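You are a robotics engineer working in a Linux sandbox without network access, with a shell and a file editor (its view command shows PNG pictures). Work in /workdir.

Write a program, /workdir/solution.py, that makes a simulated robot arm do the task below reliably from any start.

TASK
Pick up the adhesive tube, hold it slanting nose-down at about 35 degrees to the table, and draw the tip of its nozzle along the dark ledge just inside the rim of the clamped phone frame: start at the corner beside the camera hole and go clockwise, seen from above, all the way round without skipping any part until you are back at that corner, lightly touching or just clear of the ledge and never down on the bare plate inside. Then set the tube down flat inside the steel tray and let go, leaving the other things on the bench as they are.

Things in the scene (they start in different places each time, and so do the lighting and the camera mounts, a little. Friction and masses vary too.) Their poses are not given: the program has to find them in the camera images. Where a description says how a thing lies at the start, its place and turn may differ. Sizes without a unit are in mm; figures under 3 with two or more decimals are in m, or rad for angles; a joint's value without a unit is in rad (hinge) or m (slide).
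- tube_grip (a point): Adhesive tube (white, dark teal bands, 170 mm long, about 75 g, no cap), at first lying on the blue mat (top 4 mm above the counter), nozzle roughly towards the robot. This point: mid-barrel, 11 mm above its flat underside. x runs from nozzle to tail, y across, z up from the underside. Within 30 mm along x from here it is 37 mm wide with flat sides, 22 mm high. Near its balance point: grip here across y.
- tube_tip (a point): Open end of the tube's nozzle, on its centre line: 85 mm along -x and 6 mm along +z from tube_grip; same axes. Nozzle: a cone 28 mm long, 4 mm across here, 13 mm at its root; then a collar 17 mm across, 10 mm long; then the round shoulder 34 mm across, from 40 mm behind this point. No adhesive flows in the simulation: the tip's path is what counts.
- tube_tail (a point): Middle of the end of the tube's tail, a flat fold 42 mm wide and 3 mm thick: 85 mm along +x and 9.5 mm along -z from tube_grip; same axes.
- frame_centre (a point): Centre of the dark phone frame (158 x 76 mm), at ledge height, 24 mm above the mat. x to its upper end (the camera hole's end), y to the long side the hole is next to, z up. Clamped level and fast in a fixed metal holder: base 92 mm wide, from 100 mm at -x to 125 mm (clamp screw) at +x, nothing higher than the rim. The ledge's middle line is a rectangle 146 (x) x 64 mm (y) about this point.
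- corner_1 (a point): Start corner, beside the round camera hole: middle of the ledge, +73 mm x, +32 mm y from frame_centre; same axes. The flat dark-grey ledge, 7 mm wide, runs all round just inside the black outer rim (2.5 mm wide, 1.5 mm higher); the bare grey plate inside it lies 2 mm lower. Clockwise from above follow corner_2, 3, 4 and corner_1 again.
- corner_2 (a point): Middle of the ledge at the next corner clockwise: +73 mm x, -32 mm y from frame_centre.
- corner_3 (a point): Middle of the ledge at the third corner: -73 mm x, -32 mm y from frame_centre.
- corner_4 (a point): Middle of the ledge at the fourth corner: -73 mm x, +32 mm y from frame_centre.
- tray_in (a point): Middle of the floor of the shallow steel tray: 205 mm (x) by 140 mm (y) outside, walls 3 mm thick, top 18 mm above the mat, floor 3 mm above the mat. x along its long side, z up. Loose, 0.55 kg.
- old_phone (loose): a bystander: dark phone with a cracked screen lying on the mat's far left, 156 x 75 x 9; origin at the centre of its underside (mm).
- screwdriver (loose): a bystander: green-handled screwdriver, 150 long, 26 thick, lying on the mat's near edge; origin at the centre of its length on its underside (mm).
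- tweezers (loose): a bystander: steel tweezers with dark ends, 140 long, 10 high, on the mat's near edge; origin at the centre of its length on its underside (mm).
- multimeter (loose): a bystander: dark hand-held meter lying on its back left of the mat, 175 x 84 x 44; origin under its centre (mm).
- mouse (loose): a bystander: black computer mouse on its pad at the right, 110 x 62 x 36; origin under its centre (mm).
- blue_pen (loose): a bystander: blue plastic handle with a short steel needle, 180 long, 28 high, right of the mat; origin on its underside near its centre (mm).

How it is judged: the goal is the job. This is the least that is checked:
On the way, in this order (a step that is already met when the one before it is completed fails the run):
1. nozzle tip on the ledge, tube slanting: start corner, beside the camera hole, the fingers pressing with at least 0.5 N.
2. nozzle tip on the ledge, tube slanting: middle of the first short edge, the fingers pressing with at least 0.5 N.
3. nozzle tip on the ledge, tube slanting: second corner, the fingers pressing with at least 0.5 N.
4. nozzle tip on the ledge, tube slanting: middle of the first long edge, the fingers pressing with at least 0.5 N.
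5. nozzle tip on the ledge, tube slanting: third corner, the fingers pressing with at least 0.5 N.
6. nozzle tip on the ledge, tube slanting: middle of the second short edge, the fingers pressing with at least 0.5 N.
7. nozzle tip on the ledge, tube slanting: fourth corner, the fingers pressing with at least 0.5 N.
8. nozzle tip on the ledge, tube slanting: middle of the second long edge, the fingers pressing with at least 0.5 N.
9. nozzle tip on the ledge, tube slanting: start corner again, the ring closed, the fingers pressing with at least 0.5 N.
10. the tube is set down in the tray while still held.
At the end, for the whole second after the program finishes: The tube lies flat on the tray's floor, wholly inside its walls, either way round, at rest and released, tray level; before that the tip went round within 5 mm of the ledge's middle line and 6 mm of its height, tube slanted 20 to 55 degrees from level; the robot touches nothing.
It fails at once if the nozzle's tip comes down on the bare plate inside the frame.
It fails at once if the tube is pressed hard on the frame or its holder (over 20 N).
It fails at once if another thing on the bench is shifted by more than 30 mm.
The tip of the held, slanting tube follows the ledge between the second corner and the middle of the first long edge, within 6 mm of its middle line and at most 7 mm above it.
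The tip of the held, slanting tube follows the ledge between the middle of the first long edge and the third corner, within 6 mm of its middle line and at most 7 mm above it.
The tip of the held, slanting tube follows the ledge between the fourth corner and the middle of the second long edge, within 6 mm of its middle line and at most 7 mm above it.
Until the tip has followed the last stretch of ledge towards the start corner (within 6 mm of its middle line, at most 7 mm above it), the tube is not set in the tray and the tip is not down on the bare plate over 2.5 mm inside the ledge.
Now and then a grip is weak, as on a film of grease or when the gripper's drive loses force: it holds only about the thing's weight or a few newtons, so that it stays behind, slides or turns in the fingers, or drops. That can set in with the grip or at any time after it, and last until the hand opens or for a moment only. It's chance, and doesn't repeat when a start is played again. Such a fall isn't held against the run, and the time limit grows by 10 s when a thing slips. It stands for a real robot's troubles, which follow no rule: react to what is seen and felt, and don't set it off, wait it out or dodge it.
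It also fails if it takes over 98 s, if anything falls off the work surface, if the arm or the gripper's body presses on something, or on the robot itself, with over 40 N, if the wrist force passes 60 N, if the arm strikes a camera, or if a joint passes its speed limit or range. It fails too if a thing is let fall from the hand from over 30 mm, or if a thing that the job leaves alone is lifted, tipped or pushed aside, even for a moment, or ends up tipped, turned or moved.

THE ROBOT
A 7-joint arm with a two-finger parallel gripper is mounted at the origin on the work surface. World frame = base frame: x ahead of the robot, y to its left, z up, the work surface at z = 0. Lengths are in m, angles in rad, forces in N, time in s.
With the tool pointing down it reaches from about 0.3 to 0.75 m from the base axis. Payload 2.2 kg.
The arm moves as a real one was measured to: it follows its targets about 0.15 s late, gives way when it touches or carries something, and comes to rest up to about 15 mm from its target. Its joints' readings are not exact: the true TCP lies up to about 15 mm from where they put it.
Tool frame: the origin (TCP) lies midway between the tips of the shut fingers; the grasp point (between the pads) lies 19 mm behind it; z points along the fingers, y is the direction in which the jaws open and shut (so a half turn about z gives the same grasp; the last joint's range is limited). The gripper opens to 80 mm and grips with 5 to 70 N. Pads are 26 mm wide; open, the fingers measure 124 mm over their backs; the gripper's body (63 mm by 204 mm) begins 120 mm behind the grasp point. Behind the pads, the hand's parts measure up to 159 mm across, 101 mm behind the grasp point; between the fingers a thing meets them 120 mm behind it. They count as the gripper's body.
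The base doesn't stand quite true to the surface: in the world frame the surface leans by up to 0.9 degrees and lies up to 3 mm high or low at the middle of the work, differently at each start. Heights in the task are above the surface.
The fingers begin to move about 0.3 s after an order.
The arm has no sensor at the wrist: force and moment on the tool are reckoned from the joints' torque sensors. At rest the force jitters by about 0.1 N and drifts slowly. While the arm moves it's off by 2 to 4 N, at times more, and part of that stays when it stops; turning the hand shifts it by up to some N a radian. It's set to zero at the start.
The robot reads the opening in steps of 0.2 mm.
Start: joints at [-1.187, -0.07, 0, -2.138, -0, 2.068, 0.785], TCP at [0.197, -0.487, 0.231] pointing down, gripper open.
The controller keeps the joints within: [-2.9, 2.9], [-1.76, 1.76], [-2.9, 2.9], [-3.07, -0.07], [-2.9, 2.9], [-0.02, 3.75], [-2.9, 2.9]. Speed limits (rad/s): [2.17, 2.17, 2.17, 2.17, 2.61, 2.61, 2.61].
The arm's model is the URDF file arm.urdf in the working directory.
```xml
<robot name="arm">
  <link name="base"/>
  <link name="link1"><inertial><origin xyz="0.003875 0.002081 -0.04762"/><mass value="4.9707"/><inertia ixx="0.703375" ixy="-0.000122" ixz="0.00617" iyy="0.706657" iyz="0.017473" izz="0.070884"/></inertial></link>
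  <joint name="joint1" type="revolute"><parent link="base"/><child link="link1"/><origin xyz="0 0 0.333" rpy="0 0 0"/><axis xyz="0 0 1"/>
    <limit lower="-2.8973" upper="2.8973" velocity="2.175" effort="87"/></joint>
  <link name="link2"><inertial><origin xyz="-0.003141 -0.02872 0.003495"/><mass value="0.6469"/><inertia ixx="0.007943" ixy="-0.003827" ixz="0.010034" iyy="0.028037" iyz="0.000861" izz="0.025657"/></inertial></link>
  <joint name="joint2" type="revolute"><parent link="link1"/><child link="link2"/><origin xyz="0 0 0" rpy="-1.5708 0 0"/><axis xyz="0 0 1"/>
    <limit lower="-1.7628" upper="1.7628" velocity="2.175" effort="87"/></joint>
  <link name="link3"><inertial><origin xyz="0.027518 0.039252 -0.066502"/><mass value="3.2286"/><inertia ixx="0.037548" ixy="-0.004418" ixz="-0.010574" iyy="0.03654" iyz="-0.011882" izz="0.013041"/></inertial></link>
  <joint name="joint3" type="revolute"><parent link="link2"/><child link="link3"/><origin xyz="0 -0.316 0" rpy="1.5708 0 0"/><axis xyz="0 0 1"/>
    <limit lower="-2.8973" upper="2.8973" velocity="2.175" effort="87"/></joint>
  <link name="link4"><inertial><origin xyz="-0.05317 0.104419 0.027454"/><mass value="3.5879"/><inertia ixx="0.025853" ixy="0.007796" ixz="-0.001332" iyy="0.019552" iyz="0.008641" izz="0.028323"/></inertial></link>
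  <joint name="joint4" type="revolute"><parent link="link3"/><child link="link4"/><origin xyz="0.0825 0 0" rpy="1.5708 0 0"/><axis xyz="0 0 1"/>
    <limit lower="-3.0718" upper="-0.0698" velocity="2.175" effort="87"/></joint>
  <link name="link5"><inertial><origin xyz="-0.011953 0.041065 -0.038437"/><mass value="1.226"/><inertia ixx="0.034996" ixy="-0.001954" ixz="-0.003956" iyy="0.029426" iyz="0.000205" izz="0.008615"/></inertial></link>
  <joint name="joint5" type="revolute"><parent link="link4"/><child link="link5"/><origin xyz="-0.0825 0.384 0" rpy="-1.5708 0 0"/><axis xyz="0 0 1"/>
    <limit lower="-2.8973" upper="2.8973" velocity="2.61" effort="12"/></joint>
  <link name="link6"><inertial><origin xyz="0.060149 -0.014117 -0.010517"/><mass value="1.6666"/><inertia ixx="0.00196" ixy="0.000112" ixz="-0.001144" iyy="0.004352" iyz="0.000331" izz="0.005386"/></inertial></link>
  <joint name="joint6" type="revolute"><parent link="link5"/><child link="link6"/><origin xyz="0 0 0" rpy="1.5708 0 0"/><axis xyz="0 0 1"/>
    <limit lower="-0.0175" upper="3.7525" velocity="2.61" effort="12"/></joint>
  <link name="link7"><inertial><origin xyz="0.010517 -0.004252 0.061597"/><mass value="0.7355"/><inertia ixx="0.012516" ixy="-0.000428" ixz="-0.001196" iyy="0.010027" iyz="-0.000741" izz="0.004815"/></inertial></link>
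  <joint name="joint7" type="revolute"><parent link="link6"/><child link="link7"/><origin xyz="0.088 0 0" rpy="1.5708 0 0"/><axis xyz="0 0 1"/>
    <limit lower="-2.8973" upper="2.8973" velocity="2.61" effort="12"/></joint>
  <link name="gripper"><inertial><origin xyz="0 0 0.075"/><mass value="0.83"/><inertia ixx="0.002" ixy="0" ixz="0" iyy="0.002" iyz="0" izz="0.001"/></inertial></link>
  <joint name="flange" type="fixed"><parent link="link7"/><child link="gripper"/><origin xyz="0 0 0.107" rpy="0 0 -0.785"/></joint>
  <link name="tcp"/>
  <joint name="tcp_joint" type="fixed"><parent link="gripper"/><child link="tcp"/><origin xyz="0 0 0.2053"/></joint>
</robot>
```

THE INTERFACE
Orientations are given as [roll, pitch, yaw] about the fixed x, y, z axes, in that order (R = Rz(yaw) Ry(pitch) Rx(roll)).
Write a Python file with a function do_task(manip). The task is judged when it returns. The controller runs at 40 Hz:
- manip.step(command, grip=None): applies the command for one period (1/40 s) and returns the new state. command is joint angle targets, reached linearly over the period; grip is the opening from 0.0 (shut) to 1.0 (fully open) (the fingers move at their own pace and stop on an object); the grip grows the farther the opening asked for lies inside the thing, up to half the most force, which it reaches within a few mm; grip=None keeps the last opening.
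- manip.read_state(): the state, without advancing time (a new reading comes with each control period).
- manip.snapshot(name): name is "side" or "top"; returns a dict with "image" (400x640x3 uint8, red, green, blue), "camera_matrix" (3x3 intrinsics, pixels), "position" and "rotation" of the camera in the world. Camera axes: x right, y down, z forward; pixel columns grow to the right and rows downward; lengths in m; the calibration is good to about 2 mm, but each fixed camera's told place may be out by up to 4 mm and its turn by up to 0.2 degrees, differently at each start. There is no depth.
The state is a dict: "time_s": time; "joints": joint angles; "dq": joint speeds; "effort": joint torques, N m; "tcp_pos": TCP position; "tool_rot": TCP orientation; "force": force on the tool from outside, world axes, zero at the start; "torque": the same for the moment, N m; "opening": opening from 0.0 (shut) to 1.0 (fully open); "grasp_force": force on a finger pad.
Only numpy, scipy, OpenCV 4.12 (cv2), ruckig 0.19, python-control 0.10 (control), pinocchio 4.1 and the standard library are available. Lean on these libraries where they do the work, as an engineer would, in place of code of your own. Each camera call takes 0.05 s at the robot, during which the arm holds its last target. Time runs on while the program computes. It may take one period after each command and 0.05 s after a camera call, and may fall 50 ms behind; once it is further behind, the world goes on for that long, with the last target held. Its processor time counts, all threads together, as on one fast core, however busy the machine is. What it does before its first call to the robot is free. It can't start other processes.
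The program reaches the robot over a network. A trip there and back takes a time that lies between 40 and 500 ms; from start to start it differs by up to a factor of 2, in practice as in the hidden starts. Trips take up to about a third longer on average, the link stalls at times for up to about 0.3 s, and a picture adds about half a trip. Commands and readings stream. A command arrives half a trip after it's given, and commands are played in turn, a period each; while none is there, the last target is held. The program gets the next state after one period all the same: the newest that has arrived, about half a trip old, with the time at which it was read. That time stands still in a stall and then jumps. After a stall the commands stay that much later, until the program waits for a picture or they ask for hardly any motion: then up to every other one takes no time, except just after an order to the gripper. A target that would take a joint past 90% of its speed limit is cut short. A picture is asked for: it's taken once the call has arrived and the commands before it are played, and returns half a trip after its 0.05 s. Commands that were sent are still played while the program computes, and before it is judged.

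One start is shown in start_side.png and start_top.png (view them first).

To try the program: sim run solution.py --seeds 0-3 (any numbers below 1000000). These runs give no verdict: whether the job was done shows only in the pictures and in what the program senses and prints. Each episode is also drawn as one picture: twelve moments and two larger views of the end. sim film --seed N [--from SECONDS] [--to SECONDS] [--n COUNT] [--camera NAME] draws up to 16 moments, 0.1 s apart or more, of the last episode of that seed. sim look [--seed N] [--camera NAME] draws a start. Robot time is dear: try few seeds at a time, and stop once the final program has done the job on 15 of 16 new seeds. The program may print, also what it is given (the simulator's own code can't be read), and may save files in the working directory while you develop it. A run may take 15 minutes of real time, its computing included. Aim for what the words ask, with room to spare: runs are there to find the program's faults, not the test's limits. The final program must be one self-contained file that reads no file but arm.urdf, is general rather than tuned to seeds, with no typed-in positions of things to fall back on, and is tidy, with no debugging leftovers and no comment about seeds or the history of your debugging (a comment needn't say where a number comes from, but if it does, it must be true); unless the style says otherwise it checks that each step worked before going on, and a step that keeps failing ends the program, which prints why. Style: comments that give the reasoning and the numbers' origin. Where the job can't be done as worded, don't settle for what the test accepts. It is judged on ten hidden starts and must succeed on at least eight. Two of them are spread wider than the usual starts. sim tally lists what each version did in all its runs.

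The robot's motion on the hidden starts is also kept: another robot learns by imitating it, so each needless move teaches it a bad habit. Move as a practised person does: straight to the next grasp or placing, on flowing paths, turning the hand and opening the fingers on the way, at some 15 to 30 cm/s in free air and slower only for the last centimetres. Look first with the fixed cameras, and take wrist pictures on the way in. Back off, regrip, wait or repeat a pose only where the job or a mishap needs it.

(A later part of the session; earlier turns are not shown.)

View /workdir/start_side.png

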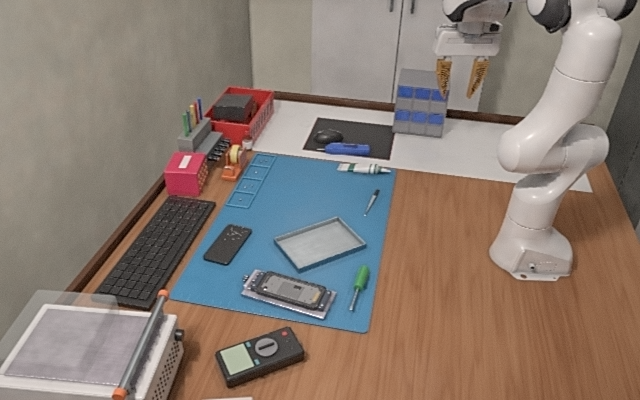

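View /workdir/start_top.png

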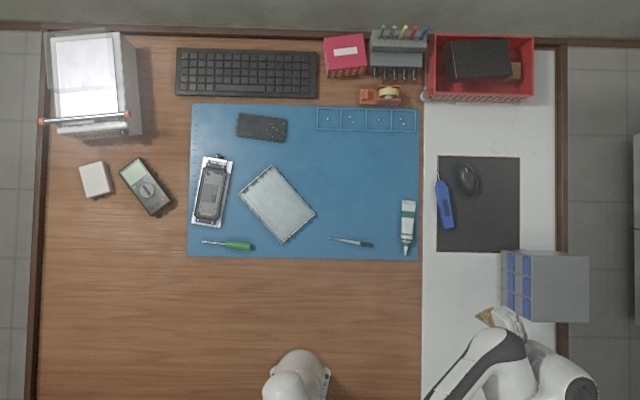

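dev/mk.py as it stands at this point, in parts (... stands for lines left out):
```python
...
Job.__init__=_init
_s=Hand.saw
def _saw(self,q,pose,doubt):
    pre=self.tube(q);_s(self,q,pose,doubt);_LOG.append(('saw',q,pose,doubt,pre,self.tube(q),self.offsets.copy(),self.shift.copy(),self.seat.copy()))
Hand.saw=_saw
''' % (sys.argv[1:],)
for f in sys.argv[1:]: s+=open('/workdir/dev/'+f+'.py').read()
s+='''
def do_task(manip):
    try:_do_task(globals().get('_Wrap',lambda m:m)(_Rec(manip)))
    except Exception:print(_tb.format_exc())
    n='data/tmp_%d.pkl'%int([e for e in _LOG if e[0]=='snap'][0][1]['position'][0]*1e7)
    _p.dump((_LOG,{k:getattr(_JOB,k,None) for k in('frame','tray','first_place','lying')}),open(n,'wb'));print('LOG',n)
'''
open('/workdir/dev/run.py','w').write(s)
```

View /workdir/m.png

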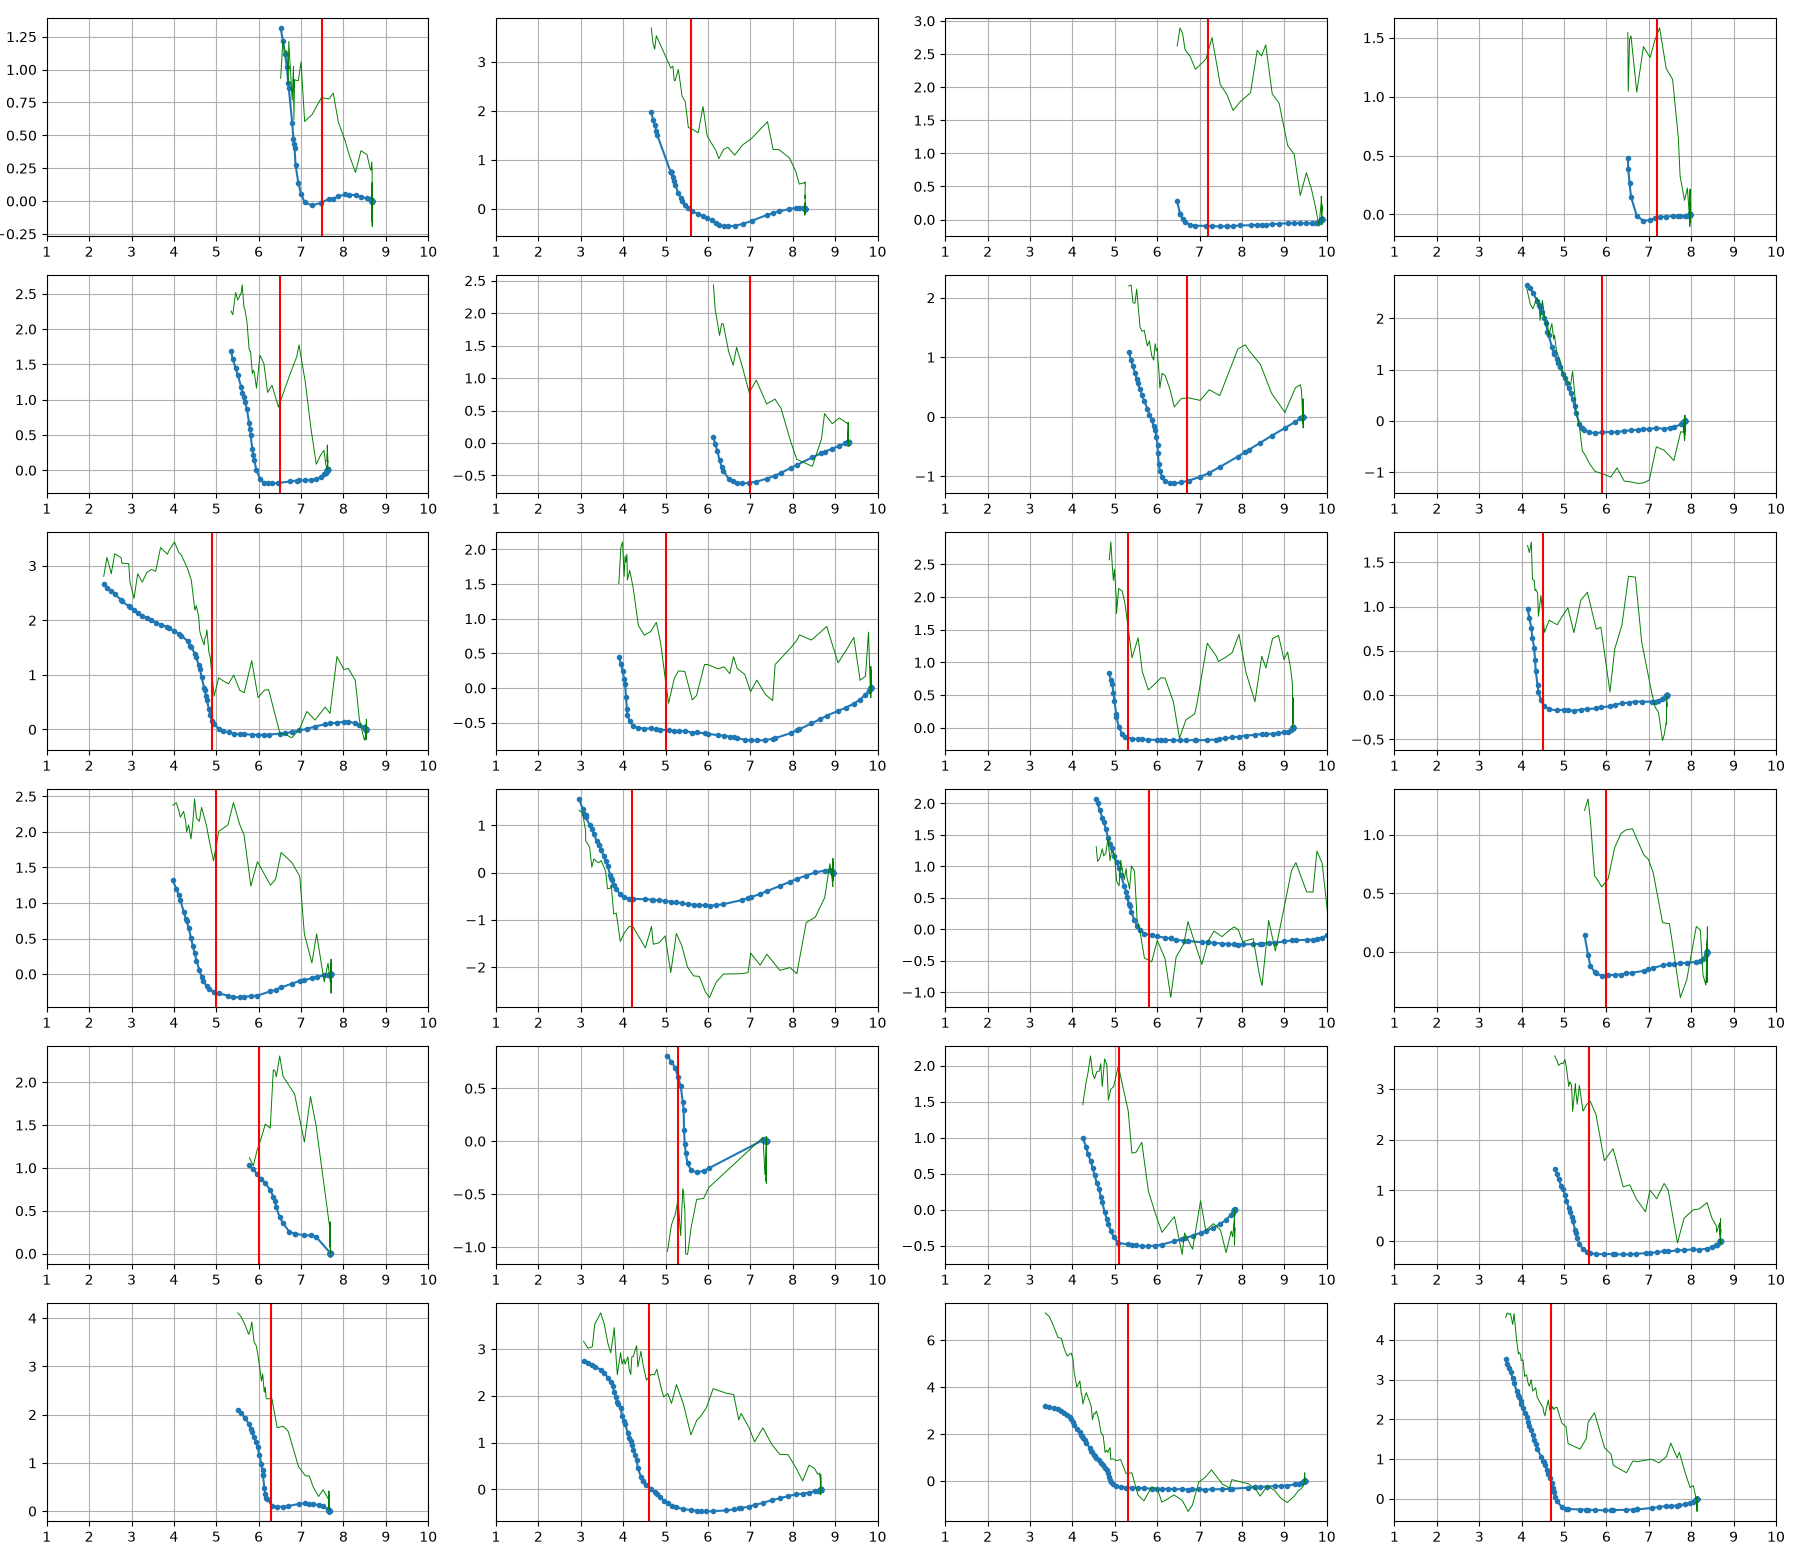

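```bash
cd /workdir; python3 - <<'E'
s=open('solution.py').read()
def rep(a,b):
    global s
    assert s.count(a)==1,(s.count(a),a);s=s.replace(a,b)
def between(a,b,new):
    global s
    i=s.index(a);j=s.index(b,i);s=s[:i]+new+s[j:]

between("# The nozzle's lip","# Until the held",'''# The nozzle's lip (2 mm radius, slanted) touches when the tip is this far above the ledge.
TIP_TOUCHES = 2 * MM * np.cos(SLANT)
TIP_HEIGHT = TIP_TOUCHES + 0.8 * MM         # just clear, so that nothing drags on the tip
''')
between("# Leaves 18 mm","class GiveUp",'''# The first leaves 18 mm beside the 37 mm barrel, and about as much to a neighbour 60 mm from
# its axis. The second will do once the cameras have shown where the hand really is.
WIDE_OPENING, NARROW_OPENING = 74 * MM, 58 * MM
FIRM_GRIP = 20.0                            # N; a sound grip reads about 35
TUBE_WEIGHT = 0.075 * 9.81

# m/s. A touch is noticed about 0.3 s late and the arm yields about 1 N per mm, so FEEL
# presses with some 10 N, and CREEP with less than the 3 N that turn the tube in the fingers.
FAST, NEAR, DRAW, FEEL, CREEP = 0.28, 0.13, 0.05, 0.03, 0.008
WRIST_SPEED = 1.1                           # rad/s, well inside the limit of 2.61
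MAX_MISHAPS = 4


''')
between('    """The frame\'s face and long sides.','    def __init__','''    """The frame's face and long sides, with the plate's marks as measured in pictures.

    Pictures show no step from the plate to the ledge, and touching the ledge shows that they
    give the plate's level, so the whole model lies 2 mm below the frame's origin. Glare can
    wash out the face but not the upright walls, which is why those are modelled too.
    """

''')
rep("self.quads = np.array([quad for quads, _ in zones for quad in quads]) * MM","self.quads = (np.array([quad for quads, _ in zones for quad in quads]) - 2 * UP) * MM")
rep("for z in (1.5, -1)]","for z in (-0.5, -3)]")
rep("photo.silhouette(apply(pose, RING * 1.02))","photo.silhouette(apply(pose, RING * 1.02 - 2 * MM * UP))")
between("    SECTIONS = [","    TEAL_ZONES",'''    SECTIONS = [(-85, 0, 0, 6, 1, 0), (-85, 2.5, 2.5, 6, 1, 0), (-56.5, 6.4, 6.4, 6, 1, 1),
                (-56.4, 8, 8, 6, 1, 1), (-47.3, 8, 8, 6, 1, 2), (-43, 13.6, 13.6, 6, 1, 2),
                (-39.2, 16.2, 16.2, 5.8, 0.97, 3), (-34, 17, 15.9, 5, 0.91, 4),
                (-22.6, 17.1, 14.3, 3.6, 0.69, 3), (-18.7, 17.1, 12.9, 2.5, 0.65, 5),
                (5, 18, 10.8, 0.4, 0.54, 6), (31.5, 19.4, 7.8, -4.1, 0.54, 7),
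                (51.2, 20.6, 5.3, -6.8, 0.54, 8), (72, 21.9, 3.8, -9.4, 0.54, 9),
                (85.3, 21.1, 2.3, -10.6, 0.54, 9)]
''')
rep('''        wide_score, wide_start = search_tube(photos, evidence, guess, covariance)
        if wide_score > score + 0.1:
            score, start = wide_score, wide_start
''','''        if score < 0.9:     # a tube in plain view scores about 1.1
            wide_score, wide_start = search_tube(photos, evidence, guess, covariance)
            if wide_score > score + 0.1:
                score, start = wide_score, wide_start
''')

between("class Hand:","    def place_point",'''class Hand:
    """Where the hand and the tube in it really are, in the registered cameras' world.

    Kalman filter with the state: 7 joint offsets, the shift from the robot's base to that
    world, a twist of the tube's seat (its pose in the tool's axes), and the bias of sightings.
    """
    OFFSETS, SHIFT, SEAT, BIAS = slice(0, 7), slice(7, 10), slice(10, 16), slice(16, 19)

    def __init__(self):
        self.offsets, self.shift, self.bias = np.zeros(7), np.zeros(3), np.zeros(3)
        self.seat = HAND_DOWN
        # Offsets of the size seen in logged runs; those of the wrist are the largest.
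        self.P = np.diag(np.r_[0.01, 0.01, 0.01, 0.01, 0.025, 0.015, 0.05,
                               np.full(3, 3 * MM), np.zeros(9)] ** 2)
        self.last_place = None

    def tool(self, q):
        T = tool_pose(q + self.offsets)
        T[:3, 3] += self.shift
        return T

    def tube(self, q):
        return self.tool(q) @ self.seat

    def tip(self):
        """The nozzle's tip in the tool's axes."""
        return apply(self.seat, TIP)

    def sensitivity(self, q):
        """The tube's twist per unit of the state, as the cameras would see it."""
        by_joint = pin.SE3(self.seat).actionInverse @ jacobian(q + self.offsets, axes=pin.LOCAL)
        by_shift = np.r_[self.tube(q)[:3, :3].T, np.zeros((3, 3))]
        return np.c_[by_joint, by_shift, np.eye(6), by_shift]

    def expected_sighting(self, q):
        """The pose in which the cameras should see the tube, and its covariance."""
        H = self.sensitivity(q)
        return rigid(self.bias) @ self.tube(q), H @ self.P @ H.T

    def fingertip_sensitivity(self, q):
        return np.c_[jacobian(q + self.offsets)[:3], np.eye(3), np.zeros((3, 9))]

    def fingertip_doubt(self, q):
        """Standard deviations of the fingertips' x, y and z."""
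        H = self.fingertip_sensitivity(q)
        return np.sqrt(np.diag(H @ self.P @ H.T))

    def correct(self, H, error, noise):
        gain = self.P @ H.T @ np.linalg.inv(H @ self.P @ H.T + noise)
        x = gain @ error
        self.P -= gain @ H @ self.P
        self.offsets, self.shift = self.offsets + x[self.OFFSETS], self.shift + x[self.SHIFT]
        self.seat, self.bias = nudged(self.seat, x[self.SEAT]), self.bias + x[self.BIAS]

    def arrive(self, q):
        """Allow for what offsets can't explain: 0.6% of the way since the last measurement."""
        here = self.tool(q)[:3, 3]
        if self.last_place is not None:
            way = np.linalg.norm(here - self.last_place)
            self.P[self.SHIFT, self.SHIFT] += np.eye(3) * (0.006 * way) ** 2
        self.last_place = here

    def loosen(self, covariance):
        self.P[self.SEAT, self.SEAT] += covariance

    def forget_bias(self, sight):
        """Sightings err mostly along the side camera's line of sight, because the top camera
        can't see the tip. Touching the ledge in trials showed about 2 mm there."""
        sight = sight / np.linalg.norm(sight)
        self.bias = np.zeros(3)
        self.P[self.BIAS] = self.P[:, self.BIAS] = 0
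        self.P[self.BIAS, self.BIAS] = (2 ** 2 * np.outer(sight, sight) + 0.7 ** 2 * np.eye(3)) * MM ** 2

    def saw(self, q, pose, noise):
        self.correct(self.sensitivity(q), twist_between(self.expected_sighting(q)[0], pose), noise)

    def fingers_touched(self, q, height):
        self.arrive(q)
        self.correct(self.fingertip_sensitivity(q)[2:], [height - self.tool(q)[2, 3]], (2 * MM) ** 2)

    def tip_touched(self, q, height):
        tube = self.tube(q)
        H = (tube[:3, :3] @ np.c_[np.eye(3), -pin.skew(TIP)] @ self.sensitivity(q))[2:]
        H[:, self.BIAS] = 0
        self.correct(H, [height - apply(tube, TIP)[2]], (0.4 * MM) ** 2)

    def gripped(self, q, lying, noise):
        """Closing jaws centre the tube and square it up, but don't move it along x or z."""
        seat = np.linalg.inv(self.tool(q)) @ lying
        way = np.eye(4) if seat[0, 0] > 0 else HALF_TURN
        self.seat = (rigid(seat[:3, 3] * (1, 0, 1)) @ way @ HAND_DOWN
                     @ rigid(rpy=(0, np.arcsin(seat[2, 0]), 0)))
        self.P[self.SEAT] = self.P[:, self.SEAT] = 0
        self.loosen(spread((30, 1, 30), (1, 10, 1)))
        self.saw(q, lying, noise + spread((2, 100, 2), (50, 1, 50)))

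''')

between("    def sight_held_tube","    def drawing_wrist",'''    def sight_held_tube(self):
        """Correct the hand's estimate from pictures.
        Returns whether the tube was seen, and whether it is still seated as it was."""
        # An upright hand hides the tube from the top camera; one leaning back shows its tail.
        leaning = self.hand.tool(self.arm.joints)[2, 2] > -np.cos(18 * DEG)
        photos = self.photograph(("top", "side") if leaning else ("side",))
        q = self.arm.joints
        self.hand.arrive(q)
        self.hand.loosen(spread((0.2, 0, 0.2), (0, 0.3, 0)))        # creep in the soft pads
        expected, doubt = self.hand.expected_sighting(q)
        found = locate_tube(photos, [expected], 2 * doubt + spread((2, 2, 2), (0.5, 1, 1)), SLIP)
        if found is None:
            return False, False
        pose, noise = found
        noise = noise + spread((0.4, 0.5, 0.5), (1, 0.3, 0.3))      # scatter between sightings
        free = [0, 2, 4]                                            # the ways it can slip
        error = twist_between(expected, pose)[free]
        seated = error @ np.linalg.solve((doubt + noise)[np.ix_(free, free)], error) < 5 ** 2
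        if not seated:
            self.hand.loosen(SLIP)
        self.hand.saw(q, pose, noise)
        return True, seated

    def look_for_tube_near(self, pose):
        """Find a tube that lies under the raised hand, where only the side camera sees it."""
        return locate_tube(self.photograph(("side",)), [pose], spread((6, 8, 1.5), (1, 1, 5)),
                           spread((6, 6, 0), (0, 2, 5)))

    def search_bench_for_tube(self):
        """Draw the hand back over the bare bench, out of both cameras' way, and search."""
        q = self.arm.joints
        back = rigid(rpy=(0, 0, q[0])) @ rigid((0.32, 0, 0.2)) @ HAND_DOWN
        wrist = self.hand.place_tool(q, [back, back @ HALF_TURN])[WRIST]
        self.move([(self.hand.tool(q)[:3, 3] + 30 * MM * UP, q[WRIST], NEAR),
                   (back[:3, 3], wrist, FAST)], opening=WIDE_OPENING)
        for _ in range(2):      # it may still have been rolling the first time
            photos = self.photograph(("top", "side"))
            found = locate_tube(photos, fallen_tube_guesses(photos, self.mat),
                                spread((6, 6, 12), (10, 10, 7)))
            if found is not None:
                return found
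        raise GiveUp("the tube fell and can't be found")

    # -- moving

    def grip_is_firm(self):
        return self.arm.state["grasp_force"] > FIRM_GRIP and 30 * MM < self.arm.opening < 42 * MM

    def fingers_are_empty(self):
        return self.arm.opening < 10 * MM

    def expect_firm_grip(self, _=None):
        if not self.grip_is_firm():
            raise Mishap("the grip gave way")

    def expect_tube(self, _=None):
        if self.fingers_are_empty():
            raise Mishap("the tube fell")

    def move(self, legs, point=np.zeros(3), opening=None, stop=None, rounding=0.5):
        path, _ = self.hand.path(self.arm.joints, point, legs, rounding)
        self.arm.follow(path, opening, stop)

    def move_to_touch(self, legs, point=np.zeros(3), opening=None):
        """Go along the legs, the last slowly downwards, until something is felt below.
        Returns whether it was."""
        path, last_leg = self.hand.path(self.arm.joints, point, legs)
        recent = deque(maxlen=24)

        def touched(i):
            if self.holding:
                self.expect_tube()
            recent.append(self.arm.state["force"][2])
            # The force wanders by several N, so look for a rise over its recent level; a
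            # larger one while the hand is still fast. Open fingers also feel it on their pads.
            rise = min(list(recent)[-2:]) - np.median(recent)
            if i < last_leg:
                return rise > 12
            return rise > 4.5 or not self.holding and self.arm.state["grasp_force"] > 1

        return self.arm.follow(path, opening, touched)

    # -- the steps

    def pick(self):
        """Come down astride the tube until the fingertips feel what it lies on, then grip."""
        lying, noise = self.lying
        q = self.arm.joints
        underside = lying[:3, 3] - GRIP_HEIGHT * UP
        grasp = rigid(underside, (0, 0, heading(lying))) @ HAND_DOWN

        def over(height):
            goal = rigid(height * UP) @ grasp
            return self.hand.place_tool(q, [goal, goal @ HALF_TURN])

        doubt = self.hand.fingertip_doubt(over(0))
        margin = min(2 * doubt[2] + 4 * MM, 20 * MM)
        legs = [((underside + height * UP), over(height)[WRIST], speed) for height, speed
                in ((90 * MM, FAST), (margin, NEAR), (-margin, FEEL))]
        if np.linalg.norm((self.hand.tool(q)[:3, 3] - underside)[:2]) < 20 * MM:
            legs = legs[1:]
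        touched = self.move_to_touch(
            legs, opening=NARROW_OPENING if doubt.max() < 4 * MM else WIDE_OPENING)
        q = self.arm.joints
        here = self.hand.tool(q)[:3, 3]
        # A tube on the mat lies on what the fingers touched; a fallen one may not.
        if touched and lying is self.first_place and abs(here[2] - underside[2]) < margin:
            self.hand.fingers_touched(q, underside[2])
            here = self.hand.tool(q)[:3, 3]
        # The fingers take 0.3 s to start, time enough to lift them a little.
        self.move([(here + FINGER_LIFT * UP, q[WRIST], FEEL)], opening=0.0, rounding=0.25)
        self.arm.wait(self.grip_is_firm, 1.5)
        if not self.grip_is_firm():
            self.let_go(lying)
            raise Mishap("no firm grip on the tube")
        self.hand.forget_bias(self.frame[:3, 3] - self.bench["side"].eye)
        self.hand.gripped(self.arm.joints, lying, noise)
        self.set_holding(True)

    def set_holding(self, holding):
        self.arm.drag.add_weight(TUBE_WEIGHT * (holding - self.holding))
        self.holding = holding

''')
rep("tip, corners = apply(self.hand.seat, TIP), apply(self.frame, RING)","tip, corners = self.hand.tip(), apply(self.frame, RING)")
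rep("        self.edges_done = 0\n","        self.holding = False\n        self.edges_done = 0\n")
between("    def draw_ring","def do_task",'''    def draw_ring(self):
        """Draw the edges not yet done, checking each by a look at its far corner."""
        corners = apply(self.frame, RING)
        wrist = self.drawing_wrist()
        q = self.arm.joints
        here = apply(self.hand.tube(q), TIP)
        above = corners[self.edges_done] + HOVER * UP
        # Rise clear of the tray and the holder before crossing the mat.
        clear = np.r_[here[:2], max(here[2], above[2] + 10 * MM)]
        self.move([(clear, q[WRIST], NEAR), (above + 15 * MM * UP, wrist, FAST),
                   (above, wrist, NEAR)], self.hand.tip(), stop=self.expect_firm_grip)
        self.expect_seated("on the way to the frame")
        self.touch_ledge(*corners[self.edges_done:self.edges_done + 2])
        first = self.edges_done
        for edge in range(first, 4):
            self.draw_edge(*corners[edge:edge + 2] + TIP_HEIGHT * UP, from_touch=edge == first)
            self.edges_done += 1

    def expect_seated(self, when):
        if not all(self.sight_held_tube()):
            self.grip_is_suspect = True
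            raise Mishap(f"the tube slipped {when}")

    def touch_ledge(self, corner, next_corner):
        """Set the tip down on the ledge at a corner, which fixes its height to about 0.4 mm.

        The force reading is too noisy for so light a touch, but the joint readings aren't:
        the descent slows to less than half at once.
        """
        along = (next_corner - corner) / np.linalg.norm(next_corner - corner)
        spot = corner + 2 * MM * along + TIP_TOUCHES * UP       # a little away from the rim
        wrist = self.arm.joints[WRIST]
        path, slow_from = self.hand.path(
            self.arm.joints, self.hand.tip(),
            [(spot + 7 * MM * UP, wrist, DRAW), (spot - 6 * MM * UP, wrist, CREEP)], rounding=0.3)
        # The readings show the slow part only after the delay and the rounding.
        slow_from += round((self.arm.drag.delay() + 0.25) / DT)
        recent = deque(maxlen=6)

        def touched(i):
            self.expect_firm_grip()
            now = self.arm.state["time_s"]
            recent.append((now, self.tip_on_frame()[2]))
            then, height_then = recent[0]
            # A stalled link stops the arm too.
            return (i >= slow_from and now > self.arm.stalled_until and now - then > 3 * DT
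                    and height_then - recent[-1][1] < 0.55 * CREEP * (now - then))

        if not self.arm.follow(path, stop=touched, learn=False):
            self.grip_is_suspect = True
            raise Mishap("the tip didn't feel the ledge")
        print(f"the tip met the ledge {(self.tip_on_frame()[2] - TIP_TOUCHES) / MM:+.1f} mm "
              "from where the cameras put it")
        # By now the pads have yielded some 0.3 mm.
        self.hand.tip_touched(self.arm.joints, spot[2] - 0.3 * MM)

    def draw_edge(self, start, end, from_touch):
        wrist = self.arm.joints[WRIST]
        recent = deque(maxlen=24)

        def watch(_):
            self.expect_firm_grip()
            recent.append(np.array(self.arm.state["force"]))
            if np.linalg.norm(np.mean(list(recent)[-3:], 0) - np.median(recent, 0)) > 9:
                raise Mishap("the nozzle ran into something")

        # What the last look corrected is made up within the first few mm.
        onto_line = start + (end - start) * 6 * MM / np.linalg.norm(end - start)
        self.move([(start, wrist, CREEP) if from_touch else (onto_line, wrist, DRAW),
                   (end, wrist, DRAW)], self.hand.tip(), stop=watch, rounding=0.4)
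        self.expect_seated("while drawing")
        miss = self.tip_on_frame() - RING[self.edges_done + 1]
        print(f"edge {self.edges_done + 1}: tip {np.hypot(*miss[:2]) / MM:.1f} mm from the corner, "
              f"{miss[2] / MM:.1f} mm above the ledge")
        if np.hypot(*miss[:2]) > 4 * MM or miss[2] > 5 * MM:
            raise Mishap("the tip strayed from the ledge")

    def levelling_leg(self, place, height, speed):
        """A leg that holds the tube, either way round, this far above a lying pose. The hand
        tilts by up to 30 degrees to level it; beyond that it swivels flat as it lands."""
        pitch = np.arcsin(self.hand.seat[2, 0])
        left = pitch - np.clip(pitch, -30 * DEG, 30 * DEG)
        goals = [rigid(height * UP) @ place @ way @ rigid(rpy=(0, left, 0))
                 @ np.linalg.inv(self.hand.seat) for way in (np.eye(4), HALF_TURN)]
        q = self.hand.place_tool(self.arm.joints, goals)
        return place[:3, 3] + height * UP, q[WRIST], speed

    def set_down(self, place):
        """Carry the tube over a lying pose, look at it, lower it until it lands and let go."""
        q = self.arm.joints
        here = self.hand.tube(q)[:3, 3]
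        # 45 mm clears the tray's wall and the holder, even with the tube somewhat tilted.
        self.move([(here + 30 * MM * UP, q[WRIST], NEAR), self.levelling_leg(place, 75 * MM, FAST),
                   self.levelling_leg(place, 45 * MM, NEAR)], self.hand.seat[:3, 3],
                  stop=self.expect_tube)
        if not all(self.sight_held_tube()):
            print("the tube has moved in the fingers on the way")
        legs = [self.levelling_leg(place, 12 * MM, NEAR), self.levelling_leg(place, -20 * MM, FEEL)]
        if not self.move_to_touch(legs, self.hand.seat[:3, 3]):
            raise Mishap("the tube met nothing to lie on")
        landed = self.hand.tube(self.arm.joints)
        self.let_go(rigid((*landed[:2, 3], place[2, 3]), (0, 0, heading(landed))))

    def let_go(self, lying):
        """Ease off the contact while the fingers open, rise clear and see how the tube lies."""
        q = self.arm.joints
        here = self.hand.tool(q)[:3, 3]
        self.move([(here, q[WRIST], FEEL)], opening=NARROW_OPENING, rounding=0.25)
        if not self.arm.wait(lambda: self.arm.opening > 45 * MM, 2.0):
            raise GiveUp("the fingers don't open")
        self.set_holding(False)
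        self.grip_is_suspect = False
        self.move([(here + 25 * MM * UP, q[WRIST], NEAR), (here + 90 * MM * UP, q[WRIST], FAST)])
        self.lying = self.look_for_tube_near(lying) or self.search_bench_for_tube()

    def tube_is_in_tray(self):
        pose = np.linalg.inv(self.tray) @ self.lying[0]
        room = (TRAY_INSIDE - np.abs(apply(pose, TUBE_OUTLINE)[:, :2])).min()
        print(f"the tube lies {room / MM:.0f} mm from the tray's nearest wall")
        # With its tail on the wall it would tilt by 5 degrees or more.
        return room > -1 * MM and abs(pose[2, 0]) < np.sin(4 * DEG)

    def recover(self):
        """After a mishap: end up holding the tube soundly, or knowing where it lies."""
        if not self.holding:
            return
        q = self.arm.joints
        self.move([(self.hand.tool(q)[:3, 3] + HOVER * UP, q[WRIST], NEAR)])
        if not self.fingers_are_empty():
            seen, seated = self.sight_held_tube()
            if self.edges_done == 4 or seated and self.grip_is_firm() and not self.grip_is_suspect:
                return
            if not self.fingers_are_empty():
                # A grip that has slipped may go on slipping: take a fresh one where the tube
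                # lay at first, which is known to be free.
                self.set_down(self.first_place[0])
                return
        self.set_holding(False)
        self.grip_is_suspect = False
        self.lying = self.look_for_tube_near(self.lying[0]) or self.search_bench_for_tube()

    def run(self):
        self.survey()
        for mishaps in range(MAX_MISHAPS + 1):
            try:
                if mishaps:
                    self.recover()
                if not self.holding:
                    self.pick()
                if self.edges_done < 4:
                    self.draw_ring()
                self.set_down(self.tray @ rigid(GRIP_HEIGHT * UP))
                if not self.tube_is_in_tray():
                    raise Mishap("the tube doesn't lie flat in the tray")
                return
            except Mishap as mishap:
                print(f"{self.arm.state['time_s']:.1f} s: {mishap}")
        raise GiveUp(f"more than {MAX_MISHAPS} mishaps")


''')
rep("self.set_down(self.first_place[0])","self.set_down(self.first_place)")
rep("        self.edges_done = 0\n","        self.grip_is_suspect = False\n        self.edges_done = 0\n")
rep("def follow(self, path, opening=None, stop=None):","def follow(self, path, opening=None, stop=None, learn=True):")
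between("    def step(self, command","    def follow",'''    def step(self, command, opening=None, inertial=np.zeros(7)):
        """Send one target; returns whether a new reading came back."""
        before = self.state["time_s"]
        self.clock = max(self.clock + DT, before)
        self.command = command
        self.sent.append(np.r_[self.clock, command, inertial])
        self.state = self.manip.step(command, None if opening is None else opening / FULL_OPENING)
        now = self.state["time_s"]
        # A jump in the readings' time, other than after computing, ends a stall of the link.
        if now - before > 3.5 * DT and self.clock > now - 3 * DT:
            self.drag.set_extra_delay(self.drag.x[Drag.EXTRA] + now - before - 2 * DT)
            self.stalled_until = now + 0.4
        return now > before

    def learn_drag(self):
        sent = np.array(self.sent)
        times = self.state["time_s"] - self.drag.delay() + np.array([-DT, 0, DT])
        early, played, late = np.array([np.interp(times, sent[:, 0], column)
                                        for column in sent[:, 1:].T]).T
        self.drag.learn(self.joints, np.array(self.state["dq"]), played[:7],
                        (late - early)[:7] / (2 * DT), played[7:])

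''')
rep("self.quiet_until = 0.0","self.stalled_until = 0.0            # until then the arm may still show a stall")
rep("time_step = self.step(","fresh = self.step(")
rep("            self.learn_drag(time_step)\n","            if learn and fresh and self.state[\"time_s\"] > self.stalled_until:\n                self.learn_drag()\n")
open('solution.py','w').write(s)
E
cat >> dev/mk.py <<'E'
E
python3 - <<'E'
s=open('/workdir/dev/mk.py').read()
s=s.replace("Hand.saw=_saw\n","""Hand.saw=_saw
_tt=Hand.tip_touched
def _t2(self,q,h):
    _tt(self,q,h);_LOG.append(('est',self.offsets.copy(),self.shift.copy(),self.seat.copy(),self.bias.copy()))
Hand.tip_touched=_t2
_ff=Shape.fit
def _fit(*a,**k):
    r=_ff(*a,**k);_LOG.append(('misfit',r[2]));return r
Shape.fit=_fit
_st=search_tube
def search_tube(*a):
    r=_st(*a);_LOG.append(('score',r[0]));return r
""").replace("pre=self.tube(q);_s","pre=self.expected_sighting(q)[0];_s")
open('/workdir/dev/mk.py','w').write(s)
s=open('/workdir/dev/an.py').read()
s=s.replace("        if e[0]=='step':\n            st=","        if e[0]=='est':h.offsets,h.shift,h.seat=e[1:4]\n        if e[0]=='step':\n            st=")
s=s.replace("    print('off'","    print('scores',np.array([e[1] for e in L if e[0]=='score']),'misfit',np.array([e[1] for e in L if e[0]=='misfit']))\n    print('off'")
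open('/workdir/dev/an.py','w').write(s)
E
dev/go.sh 8-11; python3 dev/an.py [8,9,10,11]
```

View /workdir/m.png

```text
seed 8: ran (38.54 s, 1.42 s of it while the program computed)
  peaks: {'wrist_N': 13.31, 'joint_speed': 0.43}
    5.9 s: the grip gave way
    the tip met the ledge +0.3 mm from where the cameras put it
    edge 1: tip 0.4 mm from the corner, 2.5 mm above the ledge
    edge 2: tip 0.4 mm from the corner, 3.1 mm above the ledge
    edge 3: tip 0.5 mm from the corner, 2.2 mm above the ledge
    edge 4: tip 0.2 mm from the corner, 2.7 mm above the ledge
    the tube lies 12 mm from the tray's nearest wall
    done
seed 9: ran (31.27 s, 1.07 s of it while the program computed)
  peaks: {'wrist_N': 11.86, 'joint_speed': 0.43}
    the tip met the ledge +0.1 mm from where the cameras put it
    edge 1: tip 0.9 mm from the corner, 2.6 mm above the ledge
    edge 2: tip 0.5 mm from the corner, 4.1 mm above the ledge
    edge 3: tip 0.4 mm from the corner, 2.8 mm above the ledge
    edge 4: tip 0.8 mm from the corner, 1.9 mm above the ledge
    the tube lies 12 mm from the tray's nearest wall
    done
seed 10: ran (31.58 s, 1.21 s of it while the program computed)
  peaks: {'wrist_N': 10.62, 'joint_speed': 0.36}
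    the tip met the ledge +0.3 mm from where the cameras put it
    edge 1: tip 1.0 mm from the corner, 2.5 mm above the ledge
    edge 2: tip 0.8 mm from the corner, 3.7 mm above the ledge
    edge 3: tip 0.5 mm from the corner, 2.6 mm above the ledge
    edge 4: tip 0.7 mm from the corner, 1.8 mm above the ledge
    the tube lies 14 mm from the tray's nearest wall
    done
seed 11: ran (30.42 s, 1.28 s of it while the program computed)
  peaks: {'wrist_N': 13.44, 'joint_speed': 0.43}
    the tip met the ledge +1.2 mm from where the cameras put it
    edge 1: tip 0.6 mm from the corner, 2.7 mm above the ledge
    edge 2: tip 0.9 mm from the corner, 3.1 mm above the ledge
    edge 3: tip 0.5 mm from the corner, 2.4 mm above the ledge
    edge 4: tip 1.1 mm from the corner, 1.3 mm above the ledge
    the tube lies 11 mm from the tray's nearest wall
    done
seed 8 drawn, picture: /workdir/pics/film_44_8.png
seed 9 drawn, picture: /workdir/pics/film_44_9.png
seed 10 drawn, picture: /workdir/pics/film_44_10.png
seed 11 drawn, picture: /workdir/pics/film_44_11.png
4 run

innov [ 0.   -1.03 -0.  ] [-0.18  0.   -0.39] sd [  2.   100.     2.01] [50.    1.03 50.  ] tip meas [-131.17  -94.88   -6.25] post [-130.96  -94.52   -6.25]
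innov [ 1.77  0.86 -0.58] [ 0.35  0.59 -2.39] sd [3.69 7.   5.13] [1.85 0.72 1.02] tip meas [-128.03  -91.24   20.26] post [-128.27  -90.2    20.78]
innov [ 0.34 -0.85 -0.79] [ 0.58 -0.27  0.33] sd [1.8  3.66 2.56] [1.62 0.58 0.82] tip meas [-131.91  -95.81   36.31] post [-131.66  -94.91   36.99]
innov [ 0.   -0.05 -0.  ] [-0.12  0.   -0.2 ] sd [  2.25 100.02   2.47] [50.01  1.14 50.01] tip meas [-127.92  -96.73   -5.3 ] post [-128.05  -96.95   -5.3 ]
innov [ 0.33 -3.7   1.17] [-0.65 -0.22  0.13] sd [0.41 0.52 0.52] [1.29 0.38 0.35] tip meas [73.01 27.91 29.87] post [73.04 28.07 29.93]
innov [ 0.22 -0.34 -0.49] [0.41 0.4  0.18] sd [0.41 0.53 0.53] [1.29 0.4  0.36] tip meas [ 73.11 -32.3    3.07] post [ 73.23 -32.32   2.53]
innov [ 0.56 -0.2   0.26] [ 0.03 -0.05 -0.17] sd [0.41 0.52 0.52] [1.27 0.39 0.36] tip meas [-73.33 -31.64   3.58] post [-73.37 -32.03   3.09]
innov [-0.3  -0.99 -0.22] [-0.02 -0.67  0.65] sd [0.41 0.54 0.53] [1.28 0.39 0.37] tip meas [-73.37  30.56   1.94] post [-73.3   31.59   2.2 ]
innov [-0.3   0.28 -0.1 ] [-0.98  0.37  0.01] sd [0.41 0.52 0.52] [1.22 0.38 0.35] tip meas [73.02 32.45  3.26] post [73.18 32.12  2.72]
innov [ 0.15 -4.05 -2.13] [-0.13 -0.84  0.48] sd [2.97 4.33 4.54] [1.39 0.63 0.65] tip meas [-64.32 276.8   36.97] post [-63.64 279.15  39.11]
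scores [1.1  0.66 0.65 0.6  0.6  0.98 0.95 0.91 0.88 0.88 0.9  0.93 0.53 0.54 0.85 0.85] misfit [0.31 0.2  0.3  0.29 0.24 0.21 0.21 0.22 0.23 0.23 0.28 0.21]
off [ 0.68  2.9   0.53 -2.92 18.5  -4.68 14.86] sh [-1.29 -2.77  0.89] seat [ 1.7   0.34 -9.16] drag [-0.19 -0.14 -0.    0.09  0.09 -0.04 -0.05  1.02  1.67  0.74  0.73  0.89  0.84  0.37  2.32  0.25  0.  ]
innov [ 0.    1.39 -0.01] [0.5  0.   0.25] sd [  2. 100.   2.] [50.    1.02 50.  ] tip meas [-77.12 -81.12  -6.81] post [-77.61 -81.93  -6.82]
innov [ 3.93  0.38 -3.25] [ 1.97  0.65 -4.48] sd [0.41 0.52 0.51] [1.33 0.35 0.36] tip meas [79.55 37.59 32.54] post [79.57 37.21 31.81]
innov [-0.26  0.28  0.03] [0.25 0.41 0.43] sd [0.4  0.53 0.51] [1.3  0.36 0.37] tip meas [ 72.25 -32.16   3.57] post [ 72.42 -32.73   2.64]
innov [1.28 0.89 0.65] [ 0.36  0.13 -0.19] sd [0.4  0.52 0.51] [1.29 0.36 0.37] tip meas [-72.44 -30.51   5.37] post [-72.64 -31.6    4.09]
innov [ 0.76 -0.42  0.25] [ 0.72  0.08 -0.01] sd [0.41 0.52 0.51] [1.25 0.36 0.36] tip meas [-72.55  32.36   3.88] post [-72.74  31.7    2.75]
innov [-0.71 -0.55 -0.21] [0.36 0.2  0.18] sd [0.4  0.52 0.51] [1.21 0.36 0.36] tip meas [72.27 32.32  2.67] post [72.3  31.71  1.86]
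innov [ 2.18  3.21 -4.29] [-0.06 -0.04  0.05] sd [1.08 5.05 3.4 ] [1.46 0.64 0.9 ] tip meas [ -52.72 -331.22   36.37] post [ -52.94 -330.78   36.58]
scores [1.22 0.95 0.96 1.02 1.01 0.95 0.94 1.28] misfit [0.18 0.18 0.21 0.17 0.17 0.21 0.18 0.17 0.16]
off [ 0.9  10.31  1.96 -1.31 22.86  6.17 47.36] sh [ 3.31  2.87 -1.41] seat [ 5.32  0.   -6.51] drag [ 0.06 -0.07  0.    0.02  0.    0.   -0.03  1.    1.68  0.75  0.69  0.85  0.87  0.36  2.36  0.26  0.  ]
innov [ 0.    1.06 -0.  ] [0.18 0.   0.16] sd [  2. 100.   2.] [50.    1.02 50.  ] tip meas [ -46.65 -204.4    -7.31] post [ -46.66 -205.2    -7.31]
innov [ 3.54 -1.81 -0.22] [ 0.34  0.33 -2.91] sd [0.4  0.51 0.51] [1.29 0.35 0.34] tip meas [75.27 34.85 32.58] post [75.52 34.5  32.08]
innov [-0.1  -0.2  -0.46] [ 0.91  0.46 -0.2 ] sd [0.4  0.52 0.51] [1.32 0.36 0.35] tip meas [ 71.95 -32.16   3.6 ] post [ 72.46 -32.86   2.54]
innov [0.64 0.66 0.84] [-0.38  0.15 -0.14] sd [0.41 0.52 0.51] [1.31 0.36 0.35] tip meas [-74.34 -30.87   5.03] post [-73.76 -31.85   3.7 ]
innov [0.11 0.25 0.25] [ 0.53  0.21 -0.33] sd [0.41 0.51 0.51] [1.24 0.35 0.35] tip meas [-73.78  33.64   4.02] post [-73.06  32.51   2.6 ]
innov [-0.44 -0.79 -0.88] [ 0.05 -0.01  0.54] sd [0.41 0.52 0.51] [1.25 0.36 0.35] tip meas [73.32 31.73  2.37] post [73.51 31.55  1.78]
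innov [-2.13  4.25 -0.32] [ 0.85 -0.13  0.99] sd [6.29 4.18 4.77] [1.36 0.46 0.49] tip meas [  28.51 -364.14   40.07] post [  29.51 -364.18   39.64]
scores [1.07 1.06 0.95 0.82 0.81 0.93 0.98 0.56 0.57 0.97] misfit [0.21 0.2  0.19 0.19 0.18 0.19 0.2  0.24 0.19]
off [-1.68 10.66  1.17 -2.92 21.23  1.42 26.52] sh [ 0.22  1.03 -0.56] seat [ 7.14 -0.06 -5.93] drag [ 0.03  0.06  0.   -0.03  0.   -0.02 -0.    1.05  1.72  0.75  0.77  0.85  0.84  0.36  2.75  0.28  0.  ]
innov [ 0.   -1.81 -0.  ] [-0.04  0.   -0.06] sd [  2.   100.     2.01] [50.    1.03 50.  ] tip meas [  63.53 -179.83   -7.01] post [  62.64 -178.39   -7.01]
innov [-1.47 -2.1   1.7 ] [-2.63  0.93 -2.52] sd [0.42 0.54 0.54] [1.36 0.4  0.37] tip meas [70.72 33.32 30.38] post [71.04 32.85 30.19]
innov [ 0.26  0.77 -0.35] [-0.12  1.38 -0.61] sd [0.41 0.52 0.53] [1.32 0.4  0.35] tip meas [ 71.26 -29.6    4.97] post [ 72.55 -31.68   2.71]
innov [ 0.43 -1.35  0.19] [-0.38 -0.52  0.16] sd [0.41 0.56 0.55] [1.34 0.41 0.38] tip meas [-73.25 -32.04   4.23] post [-72.82 -32.9    3.08]
innov [ 0.14  0.36 -0.05] [ 0.09  0.23 -0.48] sd [0.41 0.53 0.53] [1.25 0.39 0.36] tip meas [-74.    34.33   4.12] post [-72.94  32.45   2.44]
innov [-0.49 -0.75 -0.84] [-1.63 -0.91  0.97] sd [0.41 0.53 0.53] [1.22 0.38 0.35] tip meas [73.94 31.42  2.04] post [73.87 31.27  1.34]
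innov [-0.99  1.87 -1.85] [ 0.6   0.65 -1.1 ] sd [2.84 4.21 4.13] [1.43 0.65 0.64] tip meas [-40.08 180.28  41.17] post [-38.61 179.45  39.63]
scores [1.08 0.92 0.89 0.89 0.78 0.78 0.78 0.78 0.87 0.87 0.63 0.66 1.13] misfit [0.28 0.22 0.23 0.25 0.28 0.21 0.24 0.34 0.27]
off [ 2.47  5.57 -1.3  -2.32 20.97 -5.47 25.83] sh [-1.65 -1.28  0.58] seat [ 2.03 -0.2  -6.81] drag [-0.24 -0.2   0.    0.07  0.   -0.04 -0.06  0.99  1.61  0.75  0.72  0.85  0.81  0.36  2.33  0.29  0.  ]
```

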